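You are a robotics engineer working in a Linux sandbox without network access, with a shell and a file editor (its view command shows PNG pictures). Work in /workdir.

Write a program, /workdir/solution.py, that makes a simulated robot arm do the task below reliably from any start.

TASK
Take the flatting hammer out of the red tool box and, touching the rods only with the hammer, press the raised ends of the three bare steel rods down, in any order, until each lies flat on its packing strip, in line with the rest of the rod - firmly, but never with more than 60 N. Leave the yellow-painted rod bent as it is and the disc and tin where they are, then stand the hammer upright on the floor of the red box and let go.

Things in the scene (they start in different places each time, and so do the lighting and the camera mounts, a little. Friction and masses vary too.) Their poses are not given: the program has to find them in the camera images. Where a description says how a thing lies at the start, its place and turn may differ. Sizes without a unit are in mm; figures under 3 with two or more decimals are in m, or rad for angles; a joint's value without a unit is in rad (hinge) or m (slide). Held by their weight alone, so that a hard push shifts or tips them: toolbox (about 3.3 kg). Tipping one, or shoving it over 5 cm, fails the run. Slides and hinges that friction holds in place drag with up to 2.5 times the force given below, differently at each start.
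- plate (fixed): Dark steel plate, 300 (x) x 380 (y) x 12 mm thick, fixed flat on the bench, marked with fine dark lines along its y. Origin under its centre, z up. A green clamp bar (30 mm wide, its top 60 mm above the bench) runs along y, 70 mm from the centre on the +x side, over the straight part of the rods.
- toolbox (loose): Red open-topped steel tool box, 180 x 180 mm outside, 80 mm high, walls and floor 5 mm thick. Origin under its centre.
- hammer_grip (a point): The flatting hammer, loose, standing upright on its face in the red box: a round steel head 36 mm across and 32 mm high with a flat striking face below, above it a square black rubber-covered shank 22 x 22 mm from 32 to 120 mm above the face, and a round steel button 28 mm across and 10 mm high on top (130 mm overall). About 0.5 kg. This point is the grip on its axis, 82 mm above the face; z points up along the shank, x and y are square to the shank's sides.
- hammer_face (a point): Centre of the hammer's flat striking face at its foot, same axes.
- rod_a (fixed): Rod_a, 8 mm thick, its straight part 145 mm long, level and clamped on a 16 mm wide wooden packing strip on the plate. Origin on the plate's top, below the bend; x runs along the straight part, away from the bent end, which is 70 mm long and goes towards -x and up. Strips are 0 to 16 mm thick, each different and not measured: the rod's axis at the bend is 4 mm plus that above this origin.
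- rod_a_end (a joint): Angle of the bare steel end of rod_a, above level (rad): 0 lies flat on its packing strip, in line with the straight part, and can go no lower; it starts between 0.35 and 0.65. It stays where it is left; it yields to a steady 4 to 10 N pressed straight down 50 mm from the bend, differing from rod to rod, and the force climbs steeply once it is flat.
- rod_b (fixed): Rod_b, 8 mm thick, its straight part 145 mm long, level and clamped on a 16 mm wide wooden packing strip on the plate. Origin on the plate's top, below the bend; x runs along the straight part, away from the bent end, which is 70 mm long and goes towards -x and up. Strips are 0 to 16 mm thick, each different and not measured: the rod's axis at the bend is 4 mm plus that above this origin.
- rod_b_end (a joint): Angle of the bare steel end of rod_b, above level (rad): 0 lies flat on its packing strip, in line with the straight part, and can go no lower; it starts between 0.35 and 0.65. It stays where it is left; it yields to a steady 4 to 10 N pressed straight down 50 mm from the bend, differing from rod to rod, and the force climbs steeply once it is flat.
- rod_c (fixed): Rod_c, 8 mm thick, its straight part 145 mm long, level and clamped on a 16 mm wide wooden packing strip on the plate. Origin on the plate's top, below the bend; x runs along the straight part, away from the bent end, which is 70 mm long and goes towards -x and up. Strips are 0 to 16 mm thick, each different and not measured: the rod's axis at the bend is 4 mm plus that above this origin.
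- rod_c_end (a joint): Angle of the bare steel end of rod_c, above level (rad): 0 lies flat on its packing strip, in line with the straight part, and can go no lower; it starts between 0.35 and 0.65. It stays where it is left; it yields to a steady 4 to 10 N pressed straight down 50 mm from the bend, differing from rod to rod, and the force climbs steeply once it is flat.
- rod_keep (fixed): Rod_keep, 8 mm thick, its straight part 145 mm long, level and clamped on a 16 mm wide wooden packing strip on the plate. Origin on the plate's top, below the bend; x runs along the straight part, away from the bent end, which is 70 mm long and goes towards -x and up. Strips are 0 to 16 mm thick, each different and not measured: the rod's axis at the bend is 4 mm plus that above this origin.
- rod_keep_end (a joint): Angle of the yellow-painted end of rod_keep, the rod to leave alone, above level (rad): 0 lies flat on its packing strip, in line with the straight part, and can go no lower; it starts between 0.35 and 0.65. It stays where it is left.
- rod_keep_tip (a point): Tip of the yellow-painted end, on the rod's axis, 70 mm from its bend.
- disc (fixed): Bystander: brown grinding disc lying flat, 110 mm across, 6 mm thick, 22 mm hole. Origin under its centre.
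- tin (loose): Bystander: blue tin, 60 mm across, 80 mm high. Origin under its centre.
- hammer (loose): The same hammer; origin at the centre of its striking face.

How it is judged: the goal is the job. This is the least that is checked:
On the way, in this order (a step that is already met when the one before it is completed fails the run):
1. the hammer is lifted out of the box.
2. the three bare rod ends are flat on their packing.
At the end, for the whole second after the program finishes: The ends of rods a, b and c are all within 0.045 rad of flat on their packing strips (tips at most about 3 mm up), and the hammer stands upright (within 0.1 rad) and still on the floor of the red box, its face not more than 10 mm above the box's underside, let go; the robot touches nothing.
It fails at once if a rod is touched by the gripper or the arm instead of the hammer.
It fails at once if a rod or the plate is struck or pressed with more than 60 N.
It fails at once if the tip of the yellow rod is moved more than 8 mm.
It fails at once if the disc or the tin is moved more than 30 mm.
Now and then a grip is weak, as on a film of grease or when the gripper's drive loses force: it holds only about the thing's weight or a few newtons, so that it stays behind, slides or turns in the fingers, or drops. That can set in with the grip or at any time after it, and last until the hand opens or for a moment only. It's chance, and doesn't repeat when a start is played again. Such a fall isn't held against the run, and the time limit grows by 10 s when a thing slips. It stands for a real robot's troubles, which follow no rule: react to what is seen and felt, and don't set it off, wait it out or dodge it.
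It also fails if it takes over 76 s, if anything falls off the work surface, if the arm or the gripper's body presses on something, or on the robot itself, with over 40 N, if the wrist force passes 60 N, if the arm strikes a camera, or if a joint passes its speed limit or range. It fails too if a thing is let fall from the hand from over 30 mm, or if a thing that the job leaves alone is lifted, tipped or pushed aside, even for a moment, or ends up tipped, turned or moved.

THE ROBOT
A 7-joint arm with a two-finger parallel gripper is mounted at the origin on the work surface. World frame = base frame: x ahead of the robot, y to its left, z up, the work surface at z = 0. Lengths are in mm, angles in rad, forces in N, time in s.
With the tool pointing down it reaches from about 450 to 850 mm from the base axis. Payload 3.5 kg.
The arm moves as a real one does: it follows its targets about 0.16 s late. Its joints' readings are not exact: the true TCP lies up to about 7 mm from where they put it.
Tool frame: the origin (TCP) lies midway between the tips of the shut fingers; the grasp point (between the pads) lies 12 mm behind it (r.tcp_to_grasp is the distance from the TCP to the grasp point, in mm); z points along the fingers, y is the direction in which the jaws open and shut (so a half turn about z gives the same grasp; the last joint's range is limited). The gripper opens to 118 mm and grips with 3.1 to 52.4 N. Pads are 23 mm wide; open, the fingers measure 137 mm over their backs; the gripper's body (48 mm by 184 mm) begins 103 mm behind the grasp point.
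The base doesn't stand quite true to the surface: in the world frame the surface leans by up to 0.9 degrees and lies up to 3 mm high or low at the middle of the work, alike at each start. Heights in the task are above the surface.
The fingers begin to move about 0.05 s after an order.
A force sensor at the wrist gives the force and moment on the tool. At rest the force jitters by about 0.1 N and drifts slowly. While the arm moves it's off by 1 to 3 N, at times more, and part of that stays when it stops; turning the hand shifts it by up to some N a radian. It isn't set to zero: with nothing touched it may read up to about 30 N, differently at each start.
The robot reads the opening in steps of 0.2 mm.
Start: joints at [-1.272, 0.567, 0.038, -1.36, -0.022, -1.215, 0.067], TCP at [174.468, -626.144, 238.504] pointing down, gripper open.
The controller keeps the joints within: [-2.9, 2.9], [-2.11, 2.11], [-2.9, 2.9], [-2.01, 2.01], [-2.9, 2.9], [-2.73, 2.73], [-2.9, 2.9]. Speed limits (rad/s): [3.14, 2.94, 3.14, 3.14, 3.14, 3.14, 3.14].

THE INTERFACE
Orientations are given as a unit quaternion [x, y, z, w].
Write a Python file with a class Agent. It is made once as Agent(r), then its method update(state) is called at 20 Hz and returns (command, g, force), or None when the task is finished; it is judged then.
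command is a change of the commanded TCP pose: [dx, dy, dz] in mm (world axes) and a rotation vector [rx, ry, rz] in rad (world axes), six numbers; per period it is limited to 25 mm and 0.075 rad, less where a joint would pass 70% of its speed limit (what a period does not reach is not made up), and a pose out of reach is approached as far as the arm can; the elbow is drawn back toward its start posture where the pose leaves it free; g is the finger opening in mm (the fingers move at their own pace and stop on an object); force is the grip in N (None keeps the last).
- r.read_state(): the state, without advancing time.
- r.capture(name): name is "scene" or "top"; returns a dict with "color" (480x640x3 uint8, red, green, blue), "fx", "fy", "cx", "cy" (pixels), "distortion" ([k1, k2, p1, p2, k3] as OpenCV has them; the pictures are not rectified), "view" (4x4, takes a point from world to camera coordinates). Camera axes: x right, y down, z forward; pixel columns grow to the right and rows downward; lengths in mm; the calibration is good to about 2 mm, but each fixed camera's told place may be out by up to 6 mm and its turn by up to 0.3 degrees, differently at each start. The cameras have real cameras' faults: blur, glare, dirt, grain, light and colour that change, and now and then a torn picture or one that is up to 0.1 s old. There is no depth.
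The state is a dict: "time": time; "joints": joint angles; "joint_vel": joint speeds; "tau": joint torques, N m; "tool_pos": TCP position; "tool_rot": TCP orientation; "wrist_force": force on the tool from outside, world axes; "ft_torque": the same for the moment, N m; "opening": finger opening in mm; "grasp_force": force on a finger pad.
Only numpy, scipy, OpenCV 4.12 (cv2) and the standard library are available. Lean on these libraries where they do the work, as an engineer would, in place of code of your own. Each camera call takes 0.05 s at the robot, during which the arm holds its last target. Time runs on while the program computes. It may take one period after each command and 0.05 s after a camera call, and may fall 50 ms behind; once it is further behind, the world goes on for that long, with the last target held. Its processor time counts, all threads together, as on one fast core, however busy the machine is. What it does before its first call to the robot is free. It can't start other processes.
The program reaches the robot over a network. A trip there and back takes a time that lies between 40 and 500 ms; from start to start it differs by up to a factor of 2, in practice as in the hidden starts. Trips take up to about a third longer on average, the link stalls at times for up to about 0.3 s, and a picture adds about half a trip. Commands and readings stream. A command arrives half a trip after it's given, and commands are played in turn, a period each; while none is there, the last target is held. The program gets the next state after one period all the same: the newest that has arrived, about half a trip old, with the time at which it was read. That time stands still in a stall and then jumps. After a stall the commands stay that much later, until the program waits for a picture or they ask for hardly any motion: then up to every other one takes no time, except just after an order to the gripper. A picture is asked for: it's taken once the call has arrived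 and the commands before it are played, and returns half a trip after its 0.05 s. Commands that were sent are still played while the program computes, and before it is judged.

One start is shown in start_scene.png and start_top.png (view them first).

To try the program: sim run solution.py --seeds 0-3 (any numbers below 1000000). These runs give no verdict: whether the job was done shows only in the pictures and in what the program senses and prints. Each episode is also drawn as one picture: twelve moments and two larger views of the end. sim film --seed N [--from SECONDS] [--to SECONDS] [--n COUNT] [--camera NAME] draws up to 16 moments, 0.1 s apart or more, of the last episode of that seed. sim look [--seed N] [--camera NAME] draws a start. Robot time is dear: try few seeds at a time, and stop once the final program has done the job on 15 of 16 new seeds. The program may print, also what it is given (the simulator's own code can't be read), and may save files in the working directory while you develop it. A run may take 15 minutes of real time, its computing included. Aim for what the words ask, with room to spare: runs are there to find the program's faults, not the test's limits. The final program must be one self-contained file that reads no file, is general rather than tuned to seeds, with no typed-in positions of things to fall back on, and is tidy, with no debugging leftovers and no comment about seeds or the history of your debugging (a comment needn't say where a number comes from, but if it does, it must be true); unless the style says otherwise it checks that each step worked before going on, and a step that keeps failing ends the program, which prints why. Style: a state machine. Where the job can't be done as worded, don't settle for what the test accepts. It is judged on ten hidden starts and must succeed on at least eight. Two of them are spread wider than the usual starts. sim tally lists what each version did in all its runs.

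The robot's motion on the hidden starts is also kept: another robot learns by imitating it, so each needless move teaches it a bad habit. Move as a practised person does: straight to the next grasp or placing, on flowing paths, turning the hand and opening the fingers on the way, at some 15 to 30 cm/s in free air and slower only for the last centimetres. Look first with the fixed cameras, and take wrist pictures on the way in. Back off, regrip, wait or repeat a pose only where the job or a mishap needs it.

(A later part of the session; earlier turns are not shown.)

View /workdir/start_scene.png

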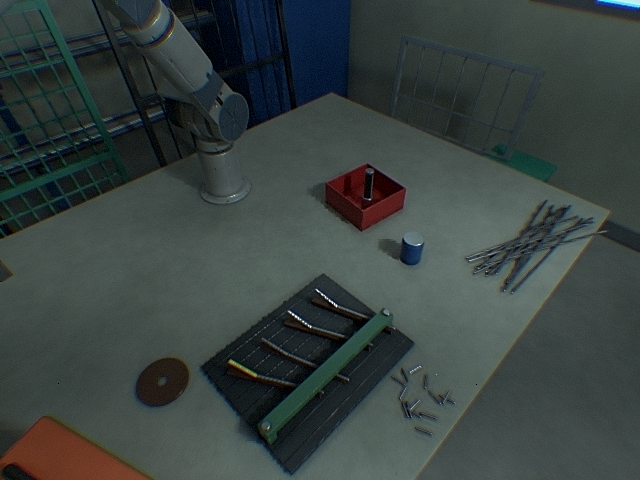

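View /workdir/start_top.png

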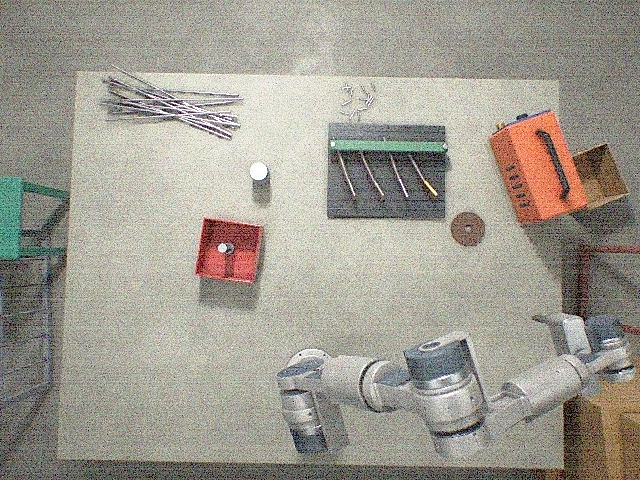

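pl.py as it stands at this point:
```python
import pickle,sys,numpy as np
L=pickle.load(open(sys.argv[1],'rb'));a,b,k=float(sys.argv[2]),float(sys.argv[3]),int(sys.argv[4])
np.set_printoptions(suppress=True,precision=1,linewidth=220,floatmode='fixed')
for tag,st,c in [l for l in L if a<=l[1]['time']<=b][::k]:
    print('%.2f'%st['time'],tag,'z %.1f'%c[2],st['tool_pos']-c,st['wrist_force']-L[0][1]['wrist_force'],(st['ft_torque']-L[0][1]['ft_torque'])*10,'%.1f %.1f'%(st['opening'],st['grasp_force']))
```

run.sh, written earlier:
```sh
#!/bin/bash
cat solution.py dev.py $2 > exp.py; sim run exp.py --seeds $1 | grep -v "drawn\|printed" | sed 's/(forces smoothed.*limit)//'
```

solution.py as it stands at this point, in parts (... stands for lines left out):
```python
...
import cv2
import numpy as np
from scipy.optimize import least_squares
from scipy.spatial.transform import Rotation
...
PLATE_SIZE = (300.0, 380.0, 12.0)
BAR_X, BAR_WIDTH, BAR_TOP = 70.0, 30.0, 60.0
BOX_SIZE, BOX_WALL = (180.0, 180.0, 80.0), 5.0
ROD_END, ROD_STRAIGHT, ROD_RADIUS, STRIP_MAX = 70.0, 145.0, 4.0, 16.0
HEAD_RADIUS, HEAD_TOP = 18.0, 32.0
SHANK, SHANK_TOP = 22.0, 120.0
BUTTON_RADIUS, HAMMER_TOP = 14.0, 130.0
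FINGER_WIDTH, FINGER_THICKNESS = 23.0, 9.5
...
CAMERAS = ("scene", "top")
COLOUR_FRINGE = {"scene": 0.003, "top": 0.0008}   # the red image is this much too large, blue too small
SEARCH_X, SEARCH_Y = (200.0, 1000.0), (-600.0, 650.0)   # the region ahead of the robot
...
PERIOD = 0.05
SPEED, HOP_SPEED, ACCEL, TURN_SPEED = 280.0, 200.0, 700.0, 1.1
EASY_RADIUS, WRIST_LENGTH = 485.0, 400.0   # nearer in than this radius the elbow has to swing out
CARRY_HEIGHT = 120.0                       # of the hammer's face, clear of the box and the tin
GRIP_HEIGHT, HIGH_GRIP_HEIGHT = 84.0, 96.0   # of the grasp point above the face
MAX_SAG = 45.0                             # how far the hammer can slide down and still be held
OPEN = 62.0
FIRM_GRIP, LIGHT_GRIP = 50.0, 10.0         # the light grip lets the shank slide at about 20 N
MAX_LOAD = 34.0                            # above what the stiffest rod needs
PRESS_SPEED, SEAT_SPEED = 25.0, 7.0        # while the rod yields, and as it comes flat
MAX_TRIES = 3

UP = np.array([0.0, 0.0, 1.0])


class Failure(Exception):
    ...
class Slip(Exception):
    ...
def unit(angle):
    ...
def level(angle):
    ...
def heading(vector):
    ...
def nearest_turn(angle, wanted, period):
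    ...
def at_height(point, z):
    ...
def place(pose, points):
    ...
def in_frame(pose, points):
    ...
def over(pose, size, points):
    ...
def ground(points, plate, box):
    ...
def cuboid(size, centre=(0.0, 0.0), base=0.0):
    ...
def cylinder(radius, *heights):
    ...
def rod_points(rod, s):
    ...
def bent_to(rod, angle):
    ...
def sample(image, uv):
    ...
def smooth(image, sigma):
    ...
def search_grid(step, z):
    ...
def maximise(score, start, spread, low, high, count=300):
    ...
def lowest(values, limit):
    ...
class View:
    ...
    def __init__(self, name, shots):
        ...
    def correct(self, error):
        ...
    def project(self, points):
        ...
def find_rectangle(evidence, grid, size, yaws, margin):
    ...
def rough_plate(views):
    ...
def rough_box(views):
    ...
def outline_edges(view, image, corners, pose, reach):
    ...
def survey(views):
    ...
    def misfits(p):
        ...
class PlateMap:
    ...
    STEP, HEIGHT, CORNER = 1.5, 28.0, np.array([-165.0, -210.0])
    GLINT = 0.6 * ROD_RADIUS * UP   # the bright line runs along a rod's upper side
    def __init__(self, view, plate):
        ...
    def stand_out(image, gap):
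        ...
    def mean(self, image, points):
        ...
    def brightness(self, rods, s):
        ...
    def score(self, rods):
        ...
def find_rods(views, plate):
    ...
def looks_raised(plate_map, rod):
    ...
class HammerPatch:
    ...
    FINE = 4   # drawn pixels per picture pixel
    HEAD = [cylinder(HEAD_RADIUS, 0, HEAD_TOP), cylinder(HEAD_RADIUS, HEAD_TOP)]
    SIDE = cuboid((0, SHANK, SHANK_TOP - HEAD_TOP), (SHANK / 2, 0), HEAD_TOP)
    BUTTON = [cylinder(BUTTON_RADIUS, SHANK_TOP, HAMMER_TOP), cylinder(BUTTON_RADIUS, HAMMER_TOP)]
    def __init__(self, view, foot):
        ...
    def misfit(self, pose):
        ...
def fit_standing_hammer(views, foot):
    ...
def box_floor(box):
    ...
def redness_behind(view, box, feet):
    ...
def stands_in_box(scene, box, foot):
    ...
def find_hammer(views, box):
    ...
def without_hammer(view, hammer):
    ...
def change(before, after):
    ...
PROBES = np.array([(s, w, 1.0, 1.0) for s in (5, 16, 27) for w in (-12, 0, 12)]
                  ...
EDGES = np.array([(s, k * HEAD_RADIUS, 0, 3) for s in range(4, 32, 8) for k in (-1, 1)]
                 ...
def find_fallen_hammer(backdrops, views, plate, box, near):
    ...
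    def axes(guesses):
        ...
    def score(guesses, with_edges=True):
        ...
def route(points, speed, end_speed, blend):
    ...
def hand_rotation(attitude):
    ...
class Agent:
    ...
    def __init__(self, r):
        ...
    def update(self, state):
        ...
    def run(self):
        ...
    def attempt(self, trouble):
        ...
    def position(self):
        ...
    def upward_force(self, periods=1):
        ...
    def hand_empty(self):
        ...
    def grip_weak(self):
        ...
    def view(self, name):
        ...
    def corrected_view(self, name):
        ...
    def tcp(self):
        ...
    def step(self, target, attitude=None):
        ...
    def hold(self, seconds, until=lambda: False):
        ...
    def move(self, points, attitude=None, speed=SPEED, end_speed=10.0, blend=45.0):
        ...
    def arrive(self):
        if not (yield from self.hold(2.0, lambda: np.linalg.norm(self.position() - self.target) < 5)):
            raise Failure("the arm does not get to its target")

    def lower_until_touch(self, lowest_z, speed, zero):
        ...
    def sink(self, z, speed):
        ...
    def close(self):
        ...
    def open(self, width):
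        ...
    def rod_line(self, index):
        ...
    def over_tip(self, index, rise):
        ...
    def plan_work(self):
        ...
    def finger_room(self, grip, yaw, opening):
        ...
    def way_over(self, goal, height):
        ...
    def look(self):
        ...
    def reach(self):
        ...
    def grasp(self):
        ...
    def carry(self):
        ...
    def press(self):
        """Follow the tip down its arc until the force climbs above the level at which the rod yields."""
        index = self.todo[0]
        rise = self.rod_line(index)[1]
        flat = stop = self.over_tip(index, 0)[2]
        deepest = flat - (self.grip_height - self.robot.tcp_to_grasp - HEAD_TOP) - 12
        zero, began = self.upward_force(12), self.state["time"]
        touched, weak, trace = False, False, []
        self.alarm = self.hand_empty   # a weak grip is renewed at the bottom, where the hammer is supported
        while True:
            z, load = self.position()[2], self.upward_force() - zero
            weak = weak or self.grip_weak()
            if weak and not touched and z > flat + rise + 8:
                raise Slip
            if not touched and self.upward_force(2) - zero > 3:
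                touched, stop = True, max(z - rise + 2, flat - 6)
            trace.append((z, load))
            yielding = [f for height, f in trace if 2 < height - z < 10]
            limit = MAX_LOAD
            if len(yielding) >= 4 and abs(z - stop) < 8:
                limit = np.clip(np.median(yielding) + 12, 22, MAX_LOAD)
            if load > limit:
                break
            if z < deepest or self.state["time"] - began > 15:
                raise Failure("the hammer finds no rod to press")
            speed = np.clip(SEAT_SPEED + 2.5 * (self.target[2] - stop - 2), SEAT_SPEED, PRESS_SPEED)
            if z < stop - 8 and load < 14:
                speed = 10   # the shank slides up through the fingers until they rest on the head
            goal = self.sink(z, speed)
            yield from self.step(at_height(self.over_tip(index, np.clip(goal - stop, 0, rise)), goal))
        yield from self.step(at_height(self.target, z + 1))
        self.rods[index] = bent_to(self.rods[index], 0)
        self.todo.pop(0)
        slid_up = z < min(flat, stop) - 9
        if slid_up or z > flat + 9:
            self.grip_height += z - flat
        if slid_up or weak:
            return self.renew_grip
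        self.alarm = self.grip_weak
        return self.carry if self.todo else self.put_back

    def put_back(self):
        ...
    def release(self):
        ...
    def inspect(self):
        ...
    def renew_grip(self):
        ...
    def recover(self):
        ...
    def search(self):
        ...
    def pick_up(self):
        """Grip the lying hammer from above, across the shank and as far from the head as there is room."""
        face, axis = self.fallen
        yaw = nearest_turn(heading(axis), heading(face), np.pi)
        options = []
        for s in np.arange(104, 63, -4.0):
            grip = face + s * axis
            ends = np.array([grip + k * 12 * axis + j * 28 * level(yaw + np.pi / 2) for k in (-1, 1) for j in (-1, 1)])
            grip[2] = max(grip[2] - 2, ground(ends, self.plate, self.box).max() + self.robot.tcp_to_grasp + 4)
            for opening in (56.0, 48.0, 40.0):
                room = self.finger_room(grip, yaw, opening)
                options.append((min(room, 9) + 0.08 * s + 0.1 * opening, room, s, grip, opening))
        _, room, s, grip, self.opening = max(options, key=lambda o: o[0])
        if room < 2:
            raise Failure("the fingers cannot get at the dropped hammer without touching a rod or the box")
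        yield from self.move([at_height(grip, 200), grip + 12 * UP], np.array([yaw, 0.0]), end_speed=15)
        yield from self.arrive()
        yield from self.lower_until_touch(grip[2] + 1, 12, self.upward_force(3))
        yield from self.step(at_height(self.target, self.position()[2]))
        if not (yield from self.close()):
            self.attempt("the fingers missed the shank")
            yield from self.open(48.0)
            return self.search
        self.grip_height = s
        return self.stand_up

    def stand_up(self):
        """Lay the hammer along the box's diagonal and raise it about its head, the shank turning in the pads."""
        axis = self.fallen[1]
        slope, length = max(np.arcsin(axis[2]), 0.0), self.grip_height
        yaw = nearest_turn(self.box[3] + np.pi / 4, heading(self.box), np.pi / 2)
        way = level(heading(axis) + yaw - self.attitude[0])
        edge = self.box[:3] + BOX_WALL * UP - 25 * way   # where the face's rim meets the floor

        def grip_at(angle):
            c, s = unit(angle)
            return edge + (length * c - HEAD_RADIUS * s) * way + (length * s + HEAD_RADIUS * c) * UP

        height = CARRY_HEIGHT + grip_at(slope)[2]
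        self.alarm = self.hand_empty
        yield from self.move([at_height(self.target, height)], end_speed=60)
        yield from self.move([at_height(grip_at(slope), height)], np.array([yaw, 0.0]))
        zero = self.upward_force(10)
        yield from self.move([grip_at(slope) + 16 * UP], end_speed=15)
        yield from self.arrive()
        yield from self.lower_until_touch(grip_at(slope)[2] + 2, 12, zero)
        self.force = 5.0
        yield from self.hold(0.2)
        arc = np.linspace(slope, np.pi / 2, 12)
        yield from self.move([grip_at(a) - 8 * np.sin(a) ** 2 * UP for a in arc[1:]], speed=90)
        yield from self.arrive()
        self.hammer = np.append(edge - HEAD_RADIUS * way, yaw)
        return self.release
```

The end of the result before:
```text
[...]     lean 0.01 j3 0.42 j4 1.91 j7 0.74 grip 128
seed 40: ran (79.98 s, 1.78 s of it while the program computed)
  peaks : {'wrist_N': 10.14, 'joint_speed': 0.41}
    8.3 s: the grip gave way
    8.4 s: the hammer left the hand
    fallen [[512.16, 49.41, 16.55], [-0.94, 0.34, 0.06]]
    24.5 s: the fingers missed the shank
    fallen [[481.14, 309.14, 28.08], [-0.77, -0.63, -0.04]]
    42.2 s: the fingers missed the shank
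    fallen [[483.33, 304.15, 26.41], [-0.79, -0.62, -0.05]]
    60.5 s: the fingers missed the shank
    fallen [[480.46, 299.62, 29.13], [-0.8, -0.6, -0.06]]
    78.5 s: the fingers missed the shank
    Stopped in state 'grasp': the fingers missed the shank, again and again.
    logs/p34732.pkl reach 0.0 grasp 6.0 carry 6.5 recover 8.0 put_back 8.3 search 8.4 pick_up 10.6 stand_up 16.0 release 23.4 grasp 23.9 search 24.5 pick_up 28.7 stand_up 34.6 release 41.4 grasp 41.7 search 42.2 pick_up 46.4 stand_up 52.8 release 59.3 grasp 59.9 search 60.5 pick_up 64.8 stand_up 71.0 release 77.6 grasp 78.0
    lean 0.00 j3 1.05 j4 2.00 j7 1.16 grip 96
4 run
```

```bash
cd /workdir; sim film --seed 40 --from 19.5 --to 24.5 --n 16 --camera scene; python3 pl.py logs/p34732.pkl 14 24.5 4 | cut -c1-110; python3 - <<'E'
import cv2,glob,os,numpy as np
f=max(glob.glob('pics/part*'),key=os.path.getmtime);im=cv2.imread(f);h,w=im.shape[0]//4,im.shape[1]//4
T=[cv2.resize(im[i*h+45:i*h+130,j*w+145:j*w+230],None,fx=4,fy=4,interpolation=cv2.INTER_CUBIC) for i in range(4) for j in range(4)]
cv2.imwrite('pics/r.png',np.vstack([np.hstack(T[i*4:i*4+4]) for i in range(4)]))
E
```

View /workdir/pics/r.png

```text
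picture: /workdir/pics/part_1_40.png
14.03 pick_up z 21.0 [ 0.9  0.8 17.7] [ 0.0 -0.7 -0.2] [-0.3  0.2 -0.4] 55.9 0.0
14.22 pick_up z 20.4 [1.0 0.2 4.3] [ 0.3 -0.5 -0.4] [-0.4  0.2 -0.4] 55.9 0.0
14.42 pick_up z 18.0 [0.8 0.3 5.0] [ 0.1 -0.4 -0.0] [-0.3  0.3 -0.5] 55.9 0.0
14.62 pick_up z 15.6 [0.5 0.1 4.9] [ 0.1 -0.5 -0.2] [-0.4  0.1 -0.5] 55.9 0.0
14.82 pick_up z 13.2 [ 0.4 -0.1  4.6] [-0.3 -0.2 -0.0] [-0.3  0.1 -0.4] 55.9 0.0
15.03 pick_up z 10.8 [ 0.4 -0.0  4.4] [ 0.1 -0.2  0.3] [-0.4  0.2 -0.5] 55.9 0.0
15.23 pick_up z 8.4 [0.4 0.1 4.4] [-0.1 -0.1  0.6] [-0.3  0.4 -0.5] 55.9 0.0
15.42 pick_up z 6.0 [0.4 0.2 4.6] [-0.2 -0.2  0.1] [-0.4  0.2 -0.4] 55.9 0.0
15.63 pick_up z 10.0 [ 0.3  0.3 -2.0] [ 0.0 -0.8 -0.4] [-0.2  0.2 -0.4] 55.9 0.0
15.82 pick_up z 10.0 [ 1.0 -2.2 -0.7] [-0.8  1.1  0.3] [ 2.3  1.0 -0.4] 32.7 0.4
16.01 stand_up z 15.2 [ 0.2 -1.5 -5.7] [ 0.6 -0.9 -1.4] [-1.6 -1.4 -0.6] 21.5 48.9
16.23 stand_up z 46.7 [ -1.5  -1.0 -36.3] [ 0.8 -0.4 -3.0] [-0.0 -0.0 -0.4] 21.5 49.0
16.42 stand_up z 92.6 [ -5.7  -1.8 -66.5] [-0.9 -1.1 -6.9] [ 0.2  3.4 -0.5] 21.5 48.9
16.62 stand_up z 124.5 [ -3.6  -1.2 -55.5] [-0.7  0.5 -4.2] [ 0.4  2.1 -0.3] 21.5 49.0
16.82 stand_up z 137.5 [ -2.9  -1.8 -29.3] [ 0.5 -0.9 -4.0] [ 0.4  2.2 -0.4] 21.5 49.0
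17.03 stand_up z 137.5 [ 2.4 -9.3 -4.1] [ 0.6 -0.4 -2.7] [ 0.0  2.1 -0.6] 21.5 49.0
17.23 stand_up z 137.5 [  9.5 -23.1   1.0] [ 0.1 -0.7 -4.6] [-0.0  2.1 -0.5] 21.5 48.9
17.43 stand_up z 137.5 [ 18.3 -33.4   3.5] [-0.0 -0.6 -4.0] [-0.3  1.7 -0.6] 21.5 48.9
17.62 stand_up z 137.5 [ 20.1 -37.6   3.5] [ 0.2  0.1 -5.0] [-1.0  2.2 -0.6] 21.5 48.9
17.82 stand_up z 137.5 [ 17.7 -32.3   3.5] [-0.3 -1.1 -4.1] [-1.1  2.3 -0.6] 21.5 49.0
18.03 stand_up z 137.5 [ 14.0 -24.5   3.5] [-0.3  0.4 -4.4] [-1.7  2.1 -0.7] 21.5 49.0
18.23 stand_up z 137.5 [ 11.1 -18.4   3.5] [ 0.8 -0.9 -3.9] [-1.9  1.9 -0.5] 21.5 49.0
18.43 stand_up z 137.5 [  6.6 -11.2   2.3] [-1.1  0.0 -4.4] [-2.1  1.9 -0.6] 21.5 49.0
18.63 stand_up z 132.2 [ 1.9 -3.1  6.8] [-0.3 -0.3 -4.6] [-2.2  1.7 -0.6] 21.5 49.0
18.83 stand_up z 100.7 [ 0.7 -0.7 37.7] [ 0.2 -0.3 -3.5] [-2.3  1.6 -0.7] 21.5 49.0
19.03 stand_up z 62.7 [-0.5  2.5 57.7] [ 0.0  0.1 -4.1] [-2.4  1.5 -0.7] 21.5 49.0
19.23 stand_up z 39.6 [-3.7  5.6 40.8] [-0.2 -0.6 -5.2] [-2.0  2.0 -0.6] 21.5 49.0
19.43 stand_up z 33.5 [-0.6  1.0 15.7] [ 0.4  1.1 -4.4] [-2.6  1.7 -0.8] 21.5 48.9
19.62 stand_up z 32.3 [ 0.1 -0.0  2.2] [ 0.4 -0.1 -4.9] [-2.7  1.5 -0.7] 21.5 48.9
19.83 stand_up z 29.9 [0.4 0.4 4.1] [-0.1 -0.1 -3.8] [-2.5  1.6 -0.7] 21.5 49.0
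20.03 stand_up z 27.5 [0.2 0.2 4.6] [ 0.0 -0.2 -4.4] [-2.5  1.6 -0.7] 21.5 49.0
20.23 stand_up z 25.1 [ 0.1 -0.1  4.5] [-0.1 -0.4 -4.0] [-2.6  1.6 -0.7] 21.5 48.9
20.43 stand_up z 22.7 [ 0.1 -0.1  4.5] [-0.3 -0.2 -4.6] [-2.5  1.6 -0.8] 21.5 48.9
20.62 stand_up z 20.3 [ 0.2 -0.1  4.7] [ 0.0  0.1 -4.3] [-2.6  1.5 -0.7] 21.5 48.9
20.83 stand_up z 17.9 [ 0.1 -0.2  4.5] [ 0.6  0.3 -4.4] [-2.1  0.5 -0.9] 21.5 48.9
21.03 stand_up z 15.5 [ 0.2 -0.1  4.5] [ 0.2 -0.6 -4.2] [-2.5  1.5 -0.7] 21.5 49.0
21.23 stand_up z 15.5 [ 0.2 -0.1  2.3] [ 0.0  0.7 -1.9] [-0.1  0.2 -0.2] 22.3 4.9
21.43 stand_up z 29.2 [ -2.8  -2.8 -12.7] [-1.2 -0.4 -0.7] [-1.3  1.4 -0.5] 22.3 4.9
21.63 stand_up z 45.4 [-11.0  -8.6 -26.2] [ 0.4  0.2 -2.3] [-0.4 -0.5 -0.7] 21.9 5.0
21.82 stand_up z 59.7 [-14.7 -12.6 -25.1] [-1.3 -0.4 -2.9] [-1.8  0.6 -0.8] 21.9 5.0
22.02 stand_up z 71.6 [-16.3 -13.7 -20.2] [-0.9 -0.3 -1.5] [-1.7  0.8 -0.7] 21.9 5.0
22.23 stand_up z 80.7 [-22.3 -18.5 -20.0] [-1.0 -1.6 -1.6] [-2.1  1.2 -0.8] 21.9 5.0
22.43 stand_up z 87.0 [-24.0 -20.2 -14.0] [-0.3 -1.5 -2.5] [-2.0  0.9 -0.7] 21.9 5.0
22.63 stand_up z 90.4 [-25.6 -20.3  -7.0] [-0.2 -0.7 -1.8] [-2.5  0.5 -0.8] 21.9 5.0
22.82 stand_up z 91.1 [-26.3 -22.7  -0.4] [-0.7 -0.5 -1.2] [-1.6  1.4 -0.7] 21.9 5.0
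23.02 stand_up z 89.7 [-25.3 -22.3   0.9] [-0.8 -1.0  1.2] [-2.0  1.7 -0.7] 21.9 5.0
23.23 stand_up z 89.6 [-14.5 -11.8   0.8] [-1.4 -1.1  0.7] [-2.6  0.7 -0.7] 21.9 5.0
23.43 release z 89.6 [-4.0 -2.7  0.5] [-5.6 -3.3  7.3] [-7.2 12.2 -0.2] 21.9 5.0
23.62 release z 89.6 [-1.3 -0.9  1.4] [-6.0 -4.5  7.1] [-10.2  13.5  -0.2] 21.9 5.0
23.83 release z 89.6 [3.0 2.7 2.2] [-0.5 -0.1  0.3] [-0.7 -0.3 -0.7] 47.7 0.0
24.03 grasp z 89.6 [1.0 0.7 1.3] [-0.2 -0.3 -0.1] [-0.9 -0.2 -0.8] 53.9 0.0
24.23 grasp z 89.6 [0.3 0.1 0.9] [ 0.5  0.0 -0.1] [-1.0 -0.0 -0.6] 38.0 0.0
24.42 grasp z 89.6 [ 0.1 -0.2  0.8] [ 0.1 -0.2  0.2] [-1.0 -0.0 -0.7] 3.0 0.0
```

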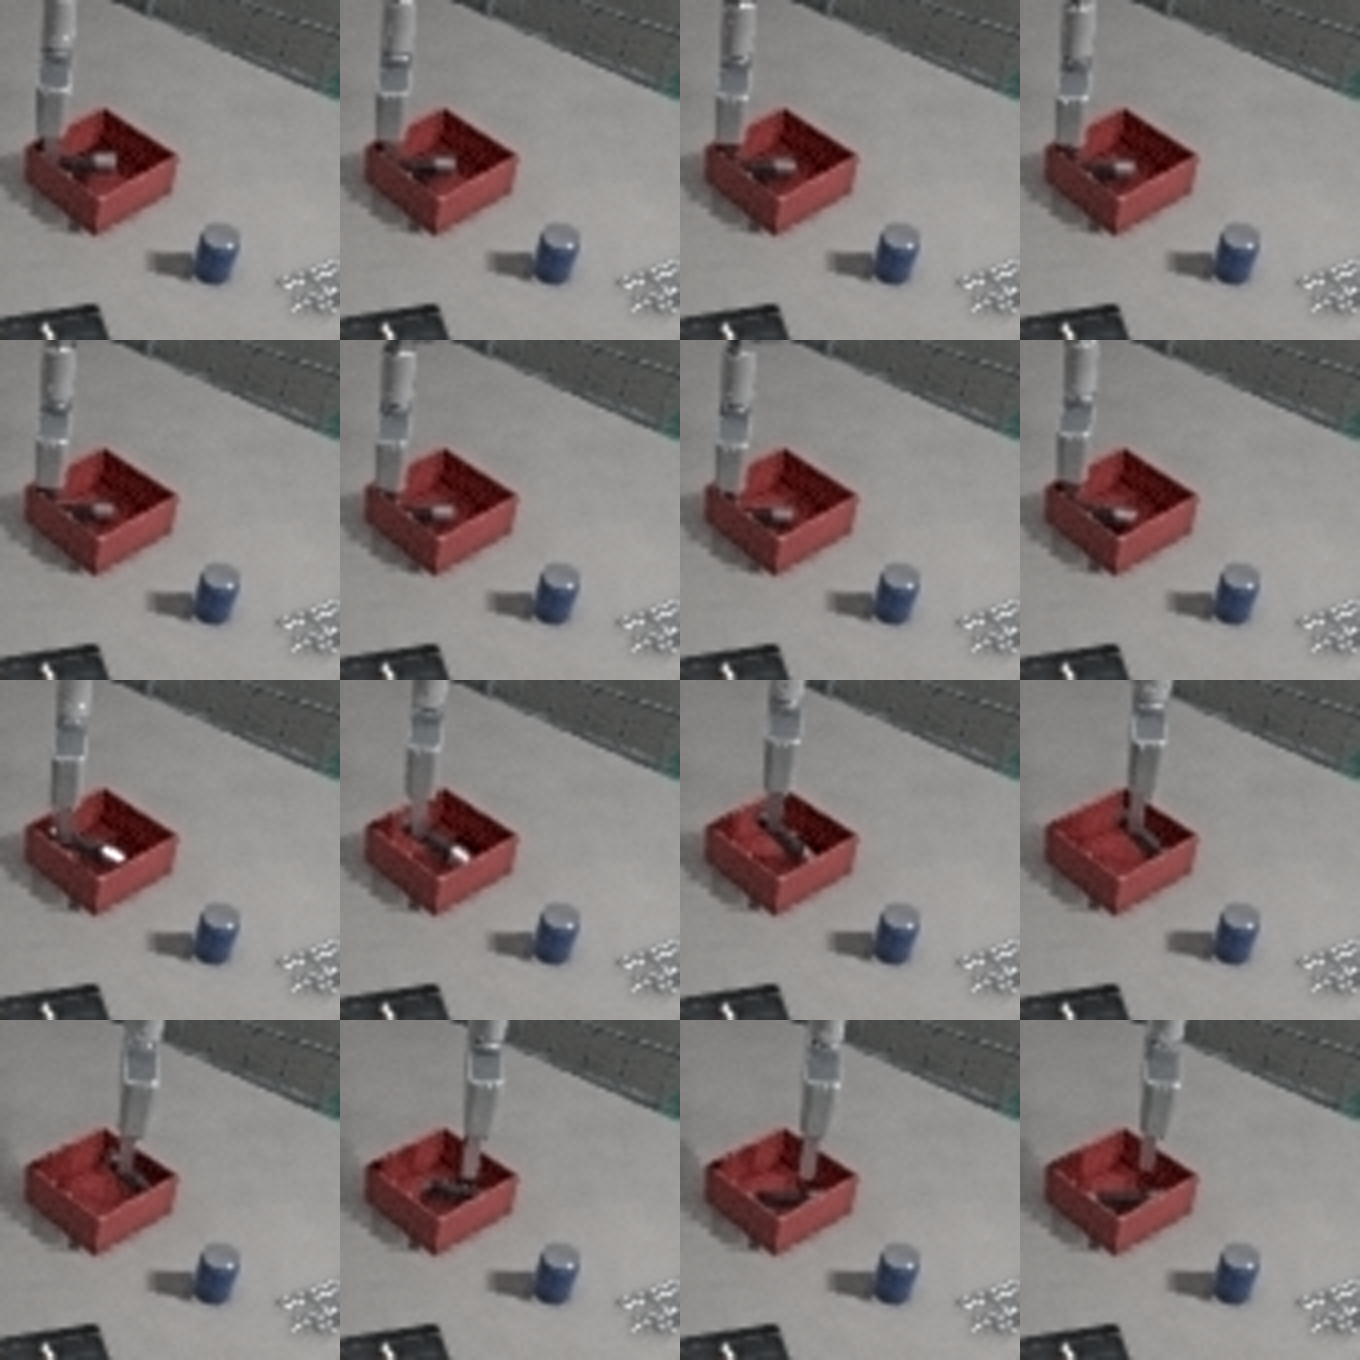

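```bash
cd /workdir; python3 - <<'E'
s=open('solution.py').read()
def rep(a,b,n=1):
    global s
    assert s.count(a)>=1,a
    s=s.replace(a,b)
a=s.index('    def stand_up')
s=s[:a]+'''    def stand_up(self):
        """Lay the head in a corner of the box and raise the hammer about it, the shank turning in the pads."""
        axis = self.fallen[1]
        slope, length = max(np.arcsin(axis[2]), 0.0), self.grip_height
        yaw = nearest_turn(self.box[3] + np.pi / 4, self.attitude[0], np.pi / 2)
        yaw = nearest_turn(yaw, np.clip(yaw, heading(self.box) - 1.0, heading(self.box) + 1.0), np.pi / 2)
        inward = level(heading(axis) + yaw - self.attitude[0])
        corner = self.box[:3] + BOX_WALL * UP - np.sqrt(2) * (BOX_SIZE[0] / 2 - BOX_WALL - HEAD_RADIUS) * inward

        def grip_at(angle):
            c, s = unit(angle)
            return corner + length * c * inward + (length * s + HEAD_RADIUS * c) * UP

        start = grip_at(slope) + 18 * inward
        height = CARRY_HEIGHT + start[2]
        self.alarm = self.hand_empty
        yield from self.move([at_height(self.target, height)], end_speed=60)
        yield from self.move([at_height(start, height)], np.array([yaw, 0.0]))
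        zero = self.upward_force(10)
        yield from self.move([start + 12 * UP], end_speed=15)
        yield from self.arrive()
        yield from self.lower_until_touch(start[2] + 6, 12, zero)
        self.force = PIVOT_GRIP
        yield from self.hold(0.2)
        arc = np.linspace(slope + 0.25, np.pi / 2, 10)
        yield from self.move([grip_at(a) - 5 * np.sin(a) ** 2 * UP for a in arc], speed=90)
        yield from self.arrive()
        self.force = FIRM_GRIP
        yield from self.hold(0.2)
        yield from self.move([self.target + 60 * inward + 8 * UP], speed=120)
        yield from self.arrive()
        self.sag = 0.0
        return self.put_back
'''
rep("MAX_LOAD = 34.0 ","PIVOT_GRIP = 5.0                           # lets the shank turn between the pads\nMAX_LOAD = 34.0 ")
rep("np.arange(104, 63, -4.0)","(104.0, 100.0, 96.0, 92.0)")
rep('''        if slid_up or z > flat + 9:
''','''        if z > flat + 15:
            raise Slip   # the hammer hangs lower than it was gripped
        if slid_up or z > flat + 9:
''')
open('solution.py','w').write(s)
E
./run.sh 40 f_drop.py; ./run.sh 37 f_drop.py
```

```text
seed 40: ran (25.47 s, 0.77 s of it while the program computed)
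  peaks : {'wrist_N': 10.13, 'joint_speed': 0.42}
    8.3 s: the hammer left the hand
    fallen [[511.12, 50.78, 18.29], [-0.94, 0.34, 0.03]]
    Stopped in state 'stand_up': the arm does not get to its target.
    logs/p34732.pkl reach 0.0 grasp 5.9 carry 6.4 recover 8.0 search 8.3 pick_up 10.6 stand_up 15.9
    lean 0.00 j3 1.09 j4 2.00 j7 1.07 grip 104
1 run
seed 37: ran (26.86 s, 0.76 s of it while the program computed)
  peaks : {'wrist_N': 13.26, 'joint_speed': 0.46}
    9.0 s: the hammer left the hand
    fallen [[499.36, 124.41, 22.74], [-0.87, -0.49, -0.09]]
    Stopped in state 'stand_up': the arm does not get to its target.
    logs/p34486.pkl reach 0.0 grasp 6.4 carry 6.9 recover 8.7 search 9.0 pick_up 11.2 stand_up 16.7
    lean 0.00 j3 1.07 j4 2.00 j7 1.27 grip 104
1 run
```

```bash
cd /workdir; python3 pl.py logs/p34732.pkl 20 26 4 | cut -c1-110;python3 pl.py logs/p34486.pkl 21 27 6 | cut -c1-110; cat > zf.py <<'E'
import cv2,glob,os,numpy as np,sys
x,y=int(sys.argv[1]),int(sys.argv[2])
f=max(glob.glob('pics/part*'),key=os.path.getmtime);im=cv2.imread(f);h,w=im.shape[0]//4,im.shape[1]//4
T=[cv2.resize(im[i*h+y:i*h+y+85,j*w+x:j*w+x+85],None,fx=3,fy=3,interpolation=cv2.INTER_CUBIC) for i in range(4) for j in range(4)]
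cv2.imwrite('pics/r.png',np.vstack([np.hstack(T[i*6:i*6+6]) if i<2 else np.hstack(T[12:]+T[-1:]*2) for i in range(3)]))
E
sim film --seed 40 --from 19.5 --to 24.5 --n 16 --camera scene; python3 zf.py 145 45
```

View /workdir/pics/r.png

```text
20.03 stand_up z 16.9 [-0.0 -0.3  2.6] [ 0.1 -0.1 -4.3] [ 1.8  1.7 -0.3] 21.5 48.9
20.23 stand_up z 23.8 [-4.1  5.0 -6.0] [-0.3  0.4 -0.3] [1.4 0.4 0.1] 22.3 4.9
20.43 stand_up z 37.1 [-11.0  13.0 -18.0] [-0.8  0.9 -2.5] [ 1.3  0.8 -0.1] 22.3 4.9
20.62 stand_up z 52.7 [-14.7  12.4 -26.2] [-0.6  0.8 -2.8] [ 1.0  1.5 -0.1] 22.1 4.9
20.83 stand_up z 67.4 [-10.9  11.5 -23.9] [-0.6  2.6 -2.7] [6.0 1.4 0.6] 22.1 5.0
21.03 stand_up z 79.3 [-12.9  15.0 -19.5] [ 0.2  1.6 -1.9] [5.4 1.1 0.6] 22.4 5.0
21.23 stand_up z 87.7 [-16.3  18.9 -14.7] [-3.6  4.4  1.2] [9.4 6.3 0.4] 22.8 4.9
21.43 stand_up z 92.5 [-16.9  18.8  -7.1] [-4.5  5.1  5.4] [12.6 10.2  0.2] 22.6 4.9
21.63 stand_up z 94.0 [-16.6  18.2  -0.7] [-4.0  4.2  8.0] [10.4  8.3  0.1] 22.4 5.0
21.82 stand_up z 92.9 [-15.9  17.1   4.2] [-3.0  2.7  8.8] [6.5 4.4 0.1] 22.3 5.1
22.02 stand_up z 92.6 [-7.3  4.7  5.3] [-0.3  0.6 10.3] [ 3.0 -0.1  0.1] 22.4 5.2
22.23 stand_up z 92.6 [-0.8 -3.6  4.5] [ 1.0 -0.6 10.0] [ 2.0 -2.4  0.1] 22.4 5.3
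22.43 stand_up z 92.6 [ 2.2 -4.9  4.4] [ 0.7 -0.8  2.9] [ 0.4 -1.0 -0.1] 22.3 5.1
22.63 stand_up z 92.6 [ 4.1 -1.5  4.1] [ 0.7 -1.1  7.9] [-1.1 -1.6 -0.2] 21.9 5.1
22.82 stand_up z 92.6 [ 4.1 -1.6  4.1] [ 0.9 -1.2  7.3] [-0.9 -1.7 -0.3] 21.9 5.1
23.02 stand_up z 92.6 [ 4.1 -1.6  4.1] [ 0.9 -1.2  7.7] [-0.9 -1.7 -0.3] 21.9 5.1
23.23 stand_up z 92.6 [ 4.2 -1.7  4.1] [ 0.8 -1.1  7.9] [-1.0 -1.6 -0.3] 21.9 5.1
23.43 stand_up z 92.6 [ 4.2 -1.7  4.1] [ 0.8 -1.3  8.0] [-1.0 -1.6 -0.2] 21.9 5.1
23.62 stand_up z 92.6 [ 4.2 -1.7  4.1] [ 0.8 -1.3  8.4] [-0.9 -1.6 -0.3] 21.9 5.1
23.83 stand_up z 92.6 [ 4.3 -1.7  4.2] [ 0.7 -1.3  8.6] [-0.9 -1.6 -0.4] 21.9 5.1
21.02 stand_up z 12.0 [-0.1 -0.4  5.2] [ 0.0 -0.6 -5.8] [-0.2  5.5  2.0] 21.7 48.6
21.32 stand_up z 9.6 [-0.0 -0.3  4.2] [ 0.4 -0.5 -5.7] [-0.3  5.4  2.1] 21.7 48.6
21.62 stand_up z 20.2 [-7.9 -4.7 -9.1] [-0.8  0.2  1.3] [2.8 4.9 2.6] 22.4 4.9
21.93 stand_up z 42.3 [-18.7 -12.3 -28.1] [-1.5 -1.1 -2.3] [0.7 6.7 2.6] 22.4 4.9
22.23 stand_up z 65.1 [-16.0  -9.8 -28.7] [-2.4 -0.1 -4.0] [0.2 9.9 2.7] 21.9 5.0
22.52 stand_up z 81.2 [-23.1 -13.2 -21.5] [-2.8 -0.5 -2.4] [ 1.1 10.7  3.2] 22.6 5.0
22.82 stand_up z 89.5 [-26.3 -15.4  -8.7] [-0.7  0.2 -3.6] [2.9 6.4 2.9] 23.6 4.9
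23.12 stand_up z 90.3 [-29.1 -18.6   1.0] [-6.1 -3.6  7.3] [-6.3 15.9  2.7] 23.6 5.0
23.43 stand_up z 89.4 [-11.1  -8.0   6.2] [-1.7 -1.1  9.1] [0.4 8.5 2.6] 23.4 5.1
23.73 stand_up z 89.4 [2.8 0.8 4.9] [-0.2  1.5 10.2] [4.7 5.8 2.6] 23.2 5.7
24.02 stand_up z 89.4 [3.7 1.8 3.7] [ 0.3  2.0 13.2] [6.8 4.7 2.1] 23.0 5.5
24.33 stand_up z 89.4 [4.5 2.5 2.6] [ 0.3  1.8 11.6] [6.6 4.3 2.1] 23.0 5.4
24.62 stand_up z 89.4 [4.6 2.7 2.7] [0.5 1.6 8.5] [6.6 3.8 2.1] 22.8 5.3
24.93 stand_up z 89.4 [4.4 2.5 2.7] [0.8 2.0 8.4] [6.9 3.5 2.1] 22.8 5.3
25.23 stand_up z 89.4 [4.2 2.4 2.8] [0.6 2.3 8.6] [7.1 3.4 1.9] 22.8 5.2
picture: /workdir/pics/part_2_40.png
```

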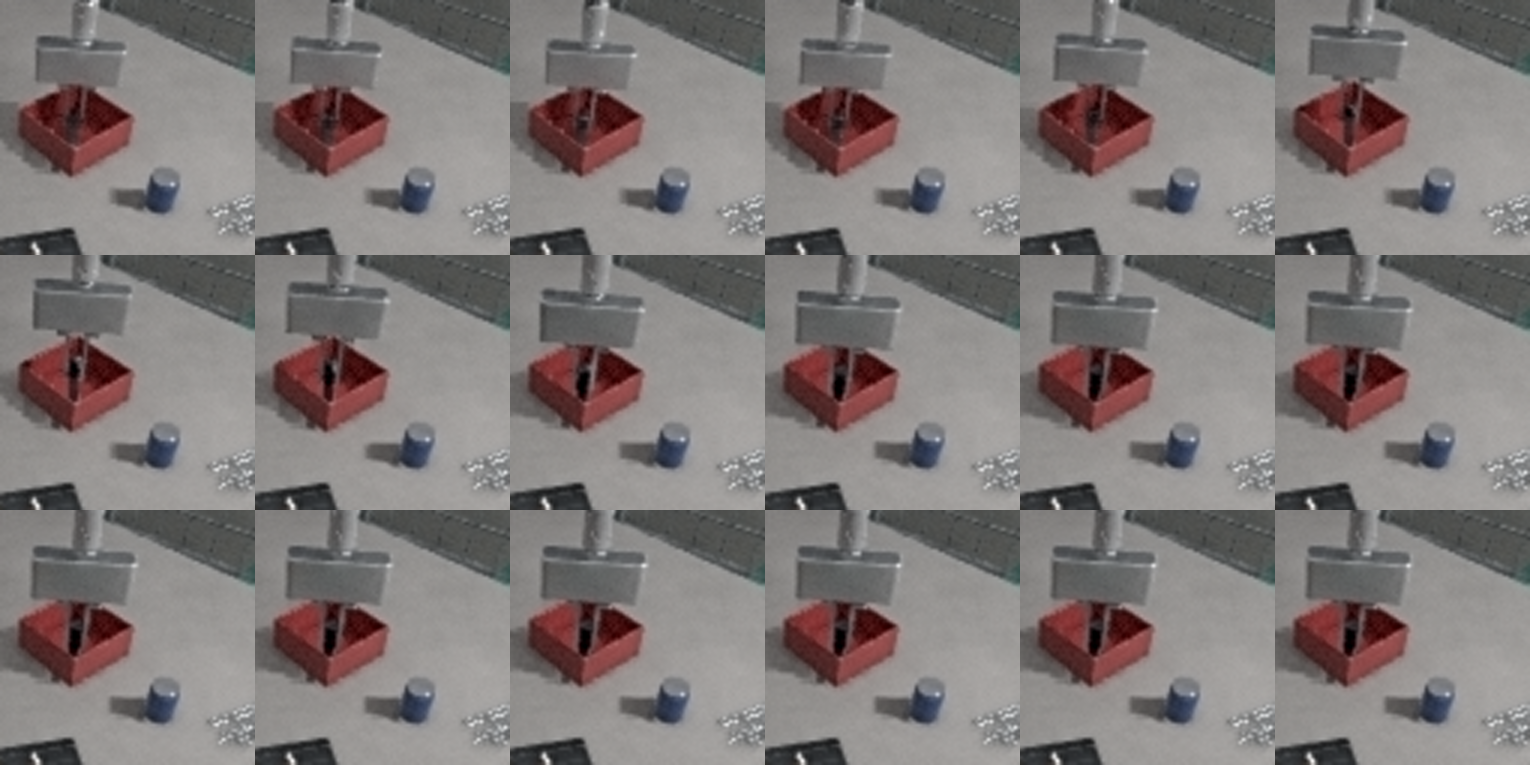

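```bash
cd /workdir; python3 - <<'E'
s=open('solution.py').read()
def rep(a,b,n=1):
    global s
    assert s.count(a)>=1,a
    s=s.replace(a,b)
rep('''        if not (yield from self.hold(2.0, lambda: np.linalg.norm(self.position() - self.target) < 5)):
            raise Failure("the arm does not get to its target")
''','''        """Let the arm catch up, and make up for any motion that the controller cut short."""
        goal = self.target
        while not (yield from self.hold(1.5, lambda: np.linalg.norm(self.position() - goal) < 5)):
            self.attempt("the arm stopped short of its target")
            self.target = self.position()
            yield from self.move([goal])
''')
rep('''speed=90)
        yield from self.arrive()
''','''speed=90)
        yield from self.hold(0.35)
''')
rep('''speed=120)
        yield from self.arrive()
''','''speed=120)
        yield from self.hold(0.35)
''')
open('solution.py','w').write(s)
E
./run.sh 37 f_drop.py; ./run.sh 40-41 f_drop.py;  ./run.sh 30-32 f_drop.py
```

```text
seed 37: ran (71.05 s, 1.08 s of it while the program computed)
  peaks : {'wrist_N': 30.13, 'joint_speed': 0.42}
    9.1 s: the grip gave way
    9.1 s: the hammer left the hand
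    fallen [[505.3, 92.6, 22.03], [-0.83, -0.56, -0.08]]
    24.7 s: the hammer left the hand
    fallen [[603.81, 432.28, 22.19], [-0.57, -0.82, -0.06]]
    45.0 s: the grip gave way
    Done: three rods pressed flat, the hammer stands in the box.
    logs/p34486.pkl reach 0.0 grasp 6.5 carry 7.0 recover 8.8 put_back 9.1 search 9.1 pick_up 11.3 stand_up 16.9 search 24.7 pick_up 29.2 stand_up 35.4 put_back 42.6 release 43.3 grasp 44.1 carry 44.6 recover 44.7 put_back 45.0 release 45.5 grasp 45.9 carry 46.3 press 49.1 carry 52.6 press 53.6 carry 57.9 press 59.3 put_back 63.1 release 67.9 inspect 69.0 end 69.1
    lean 0.00 j3 1.00 j4 2.00 j7 1.37 grip 94
1 run
seed 40: ran (47.61 s, 0.78 s of it while the program computed)
  peaks : {'wrist_N': 36.8, 'joint_speed': 0.41}
    8.3 s: the grip gave way
    8.4 s: the hammer left the hand
    fallen [[511.4, 49.69, 17.93], [-0.94, 0.34, 0.04]]
    Done: three rods pressed flat, the hammer stands in the box.
    logs/p34732.pkl reach 0.0 grasp 5.9 carry 6.4 recover 8.0 put_back 8.3 search 8.4 pick_up 10.6 stand_up 16.0 put_back 23.6 release 24.3 grasp 25.3 carry 25.9 press 28.1 carry 32.0 press 33.4 carry 36.6 press 37.6 put_back 40.6 release 44.5 inspect 45.5 end 45.6
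    lean 0.00 j3 1.09 j4 2.00 j7 1.07 grip 96
seed 41: ran (37.73 s, 0.75 s of it while the program computed)
  peaks : {'wrist_N': 29.29, 'joint_speed': 0.18}
    8.3 s: the grip gave way
    8.4 s: the hammer left the hand
    Done: three rods pressed flat, the hammer stands in the box.
    logs/p34458.pkl reach 0.0 grasp 6.2 carry 7.0 recover 8.1 put_back 8.3 search 8.4 reach 11.9 grasp 16.3 carry 16.8 press 18.9 carry 22.2 press 23.2 carry 25.7 press 26.8 put_back 30.6 release 34.6 inspect 35.7 end 35.8
    lean 0.00 j3 0.42 j4 1.89 j7 1.11 grip 96
2 run
seed 30: ran (50.15 s, 0.78 s of it while the program computed)
  peaks : {'wrist_N': 30.2, 'joint_speed': 0.39}
    9.3 s: the hammer left the hand
    fallen [[551.28, -0.28, 31.28], [0.14, 0.97, -0.18]]
    Done: three rods pressed flat, the hammer stands in the box.
    logs/p35422.pkl reach 0.0 grasp 6.4 carry 7.1 recover 9.1 search 9.3 pick_up 11.6 stand_up 16.9 put_back 24.9 release 25.8 grasp 26.3 carry 26.9 press 29.8 carry 33.6 press 35.0 carry 38.0 press 39.0 put_back 42.6 release 47.0 inspect 48.1 end 48.2
    lean 0.00 j3 0.37 j4 1.81 j7 1.67 grip 96
seed 31: ran (49.86 s, 0.77 s of it while the program computed)
  peaks : {'wrist_N': 29.2, 'joint_speed': 0.58}
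    8.5 s: the grip gave way
    8.5 s: the hammer left the hand
    fallen [[477.67, -49.31, 38.75], [-0.81, 0.58, -0.1]]
    Done: three rods pressed flat, the hammer stands in the box.
    logs/p33135.pkl reach 0.0 grasp 5.9 carry 6.4 recover 8.2 put_back 8.5 search 8.5 pick_up 10.7 stand_up 16.2 put_back 24.3 release 25.2 grasp 26.0 carry 26.6 press 29.2 carry 33.0 press 34.4 carry 38.2 press 39.1 put_back 42.6 release 46.8 inspect 47.9 end 48.0
    lean 0.04 j3 1.56 j4 2.00 j7 1.27 grip 96
seed 32: ran (36.73 s, 1.15 s of it while the program computed)
  peaks : {'wrist_N': 7.08, 'joint_speed': 0.7}
    10.3 s: the hammer left the hand
    fallen [[362.87, 69.88, 22.58], [0.24, -0.96, -0.11]]
    19.6 s: the arm stopped short of its target
    22.6 s: the hammer left the hand
    fallen [[368.84, 70.98, 25.13], [0.16, -0.98, -0.13]]
    31.7 s: the arm stopped short of its target
    33.6 s: the arm stopped short of its target
    35.3 s: the arm stopped short of its target
    Stopped in state 'pick_up': the arm stopped short of its target, again and again.
    logs/p35225.pkl reach 0.0 grasp 7.2 carry 7.9 recover 10.0 search 10.3 pick_up 12.6 stand_up 22.0 search 22.6 pick_up 26.2
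    lean 0.00 j3 1.60 j4 2.00 j7 2.90 grip 104
3 run
```

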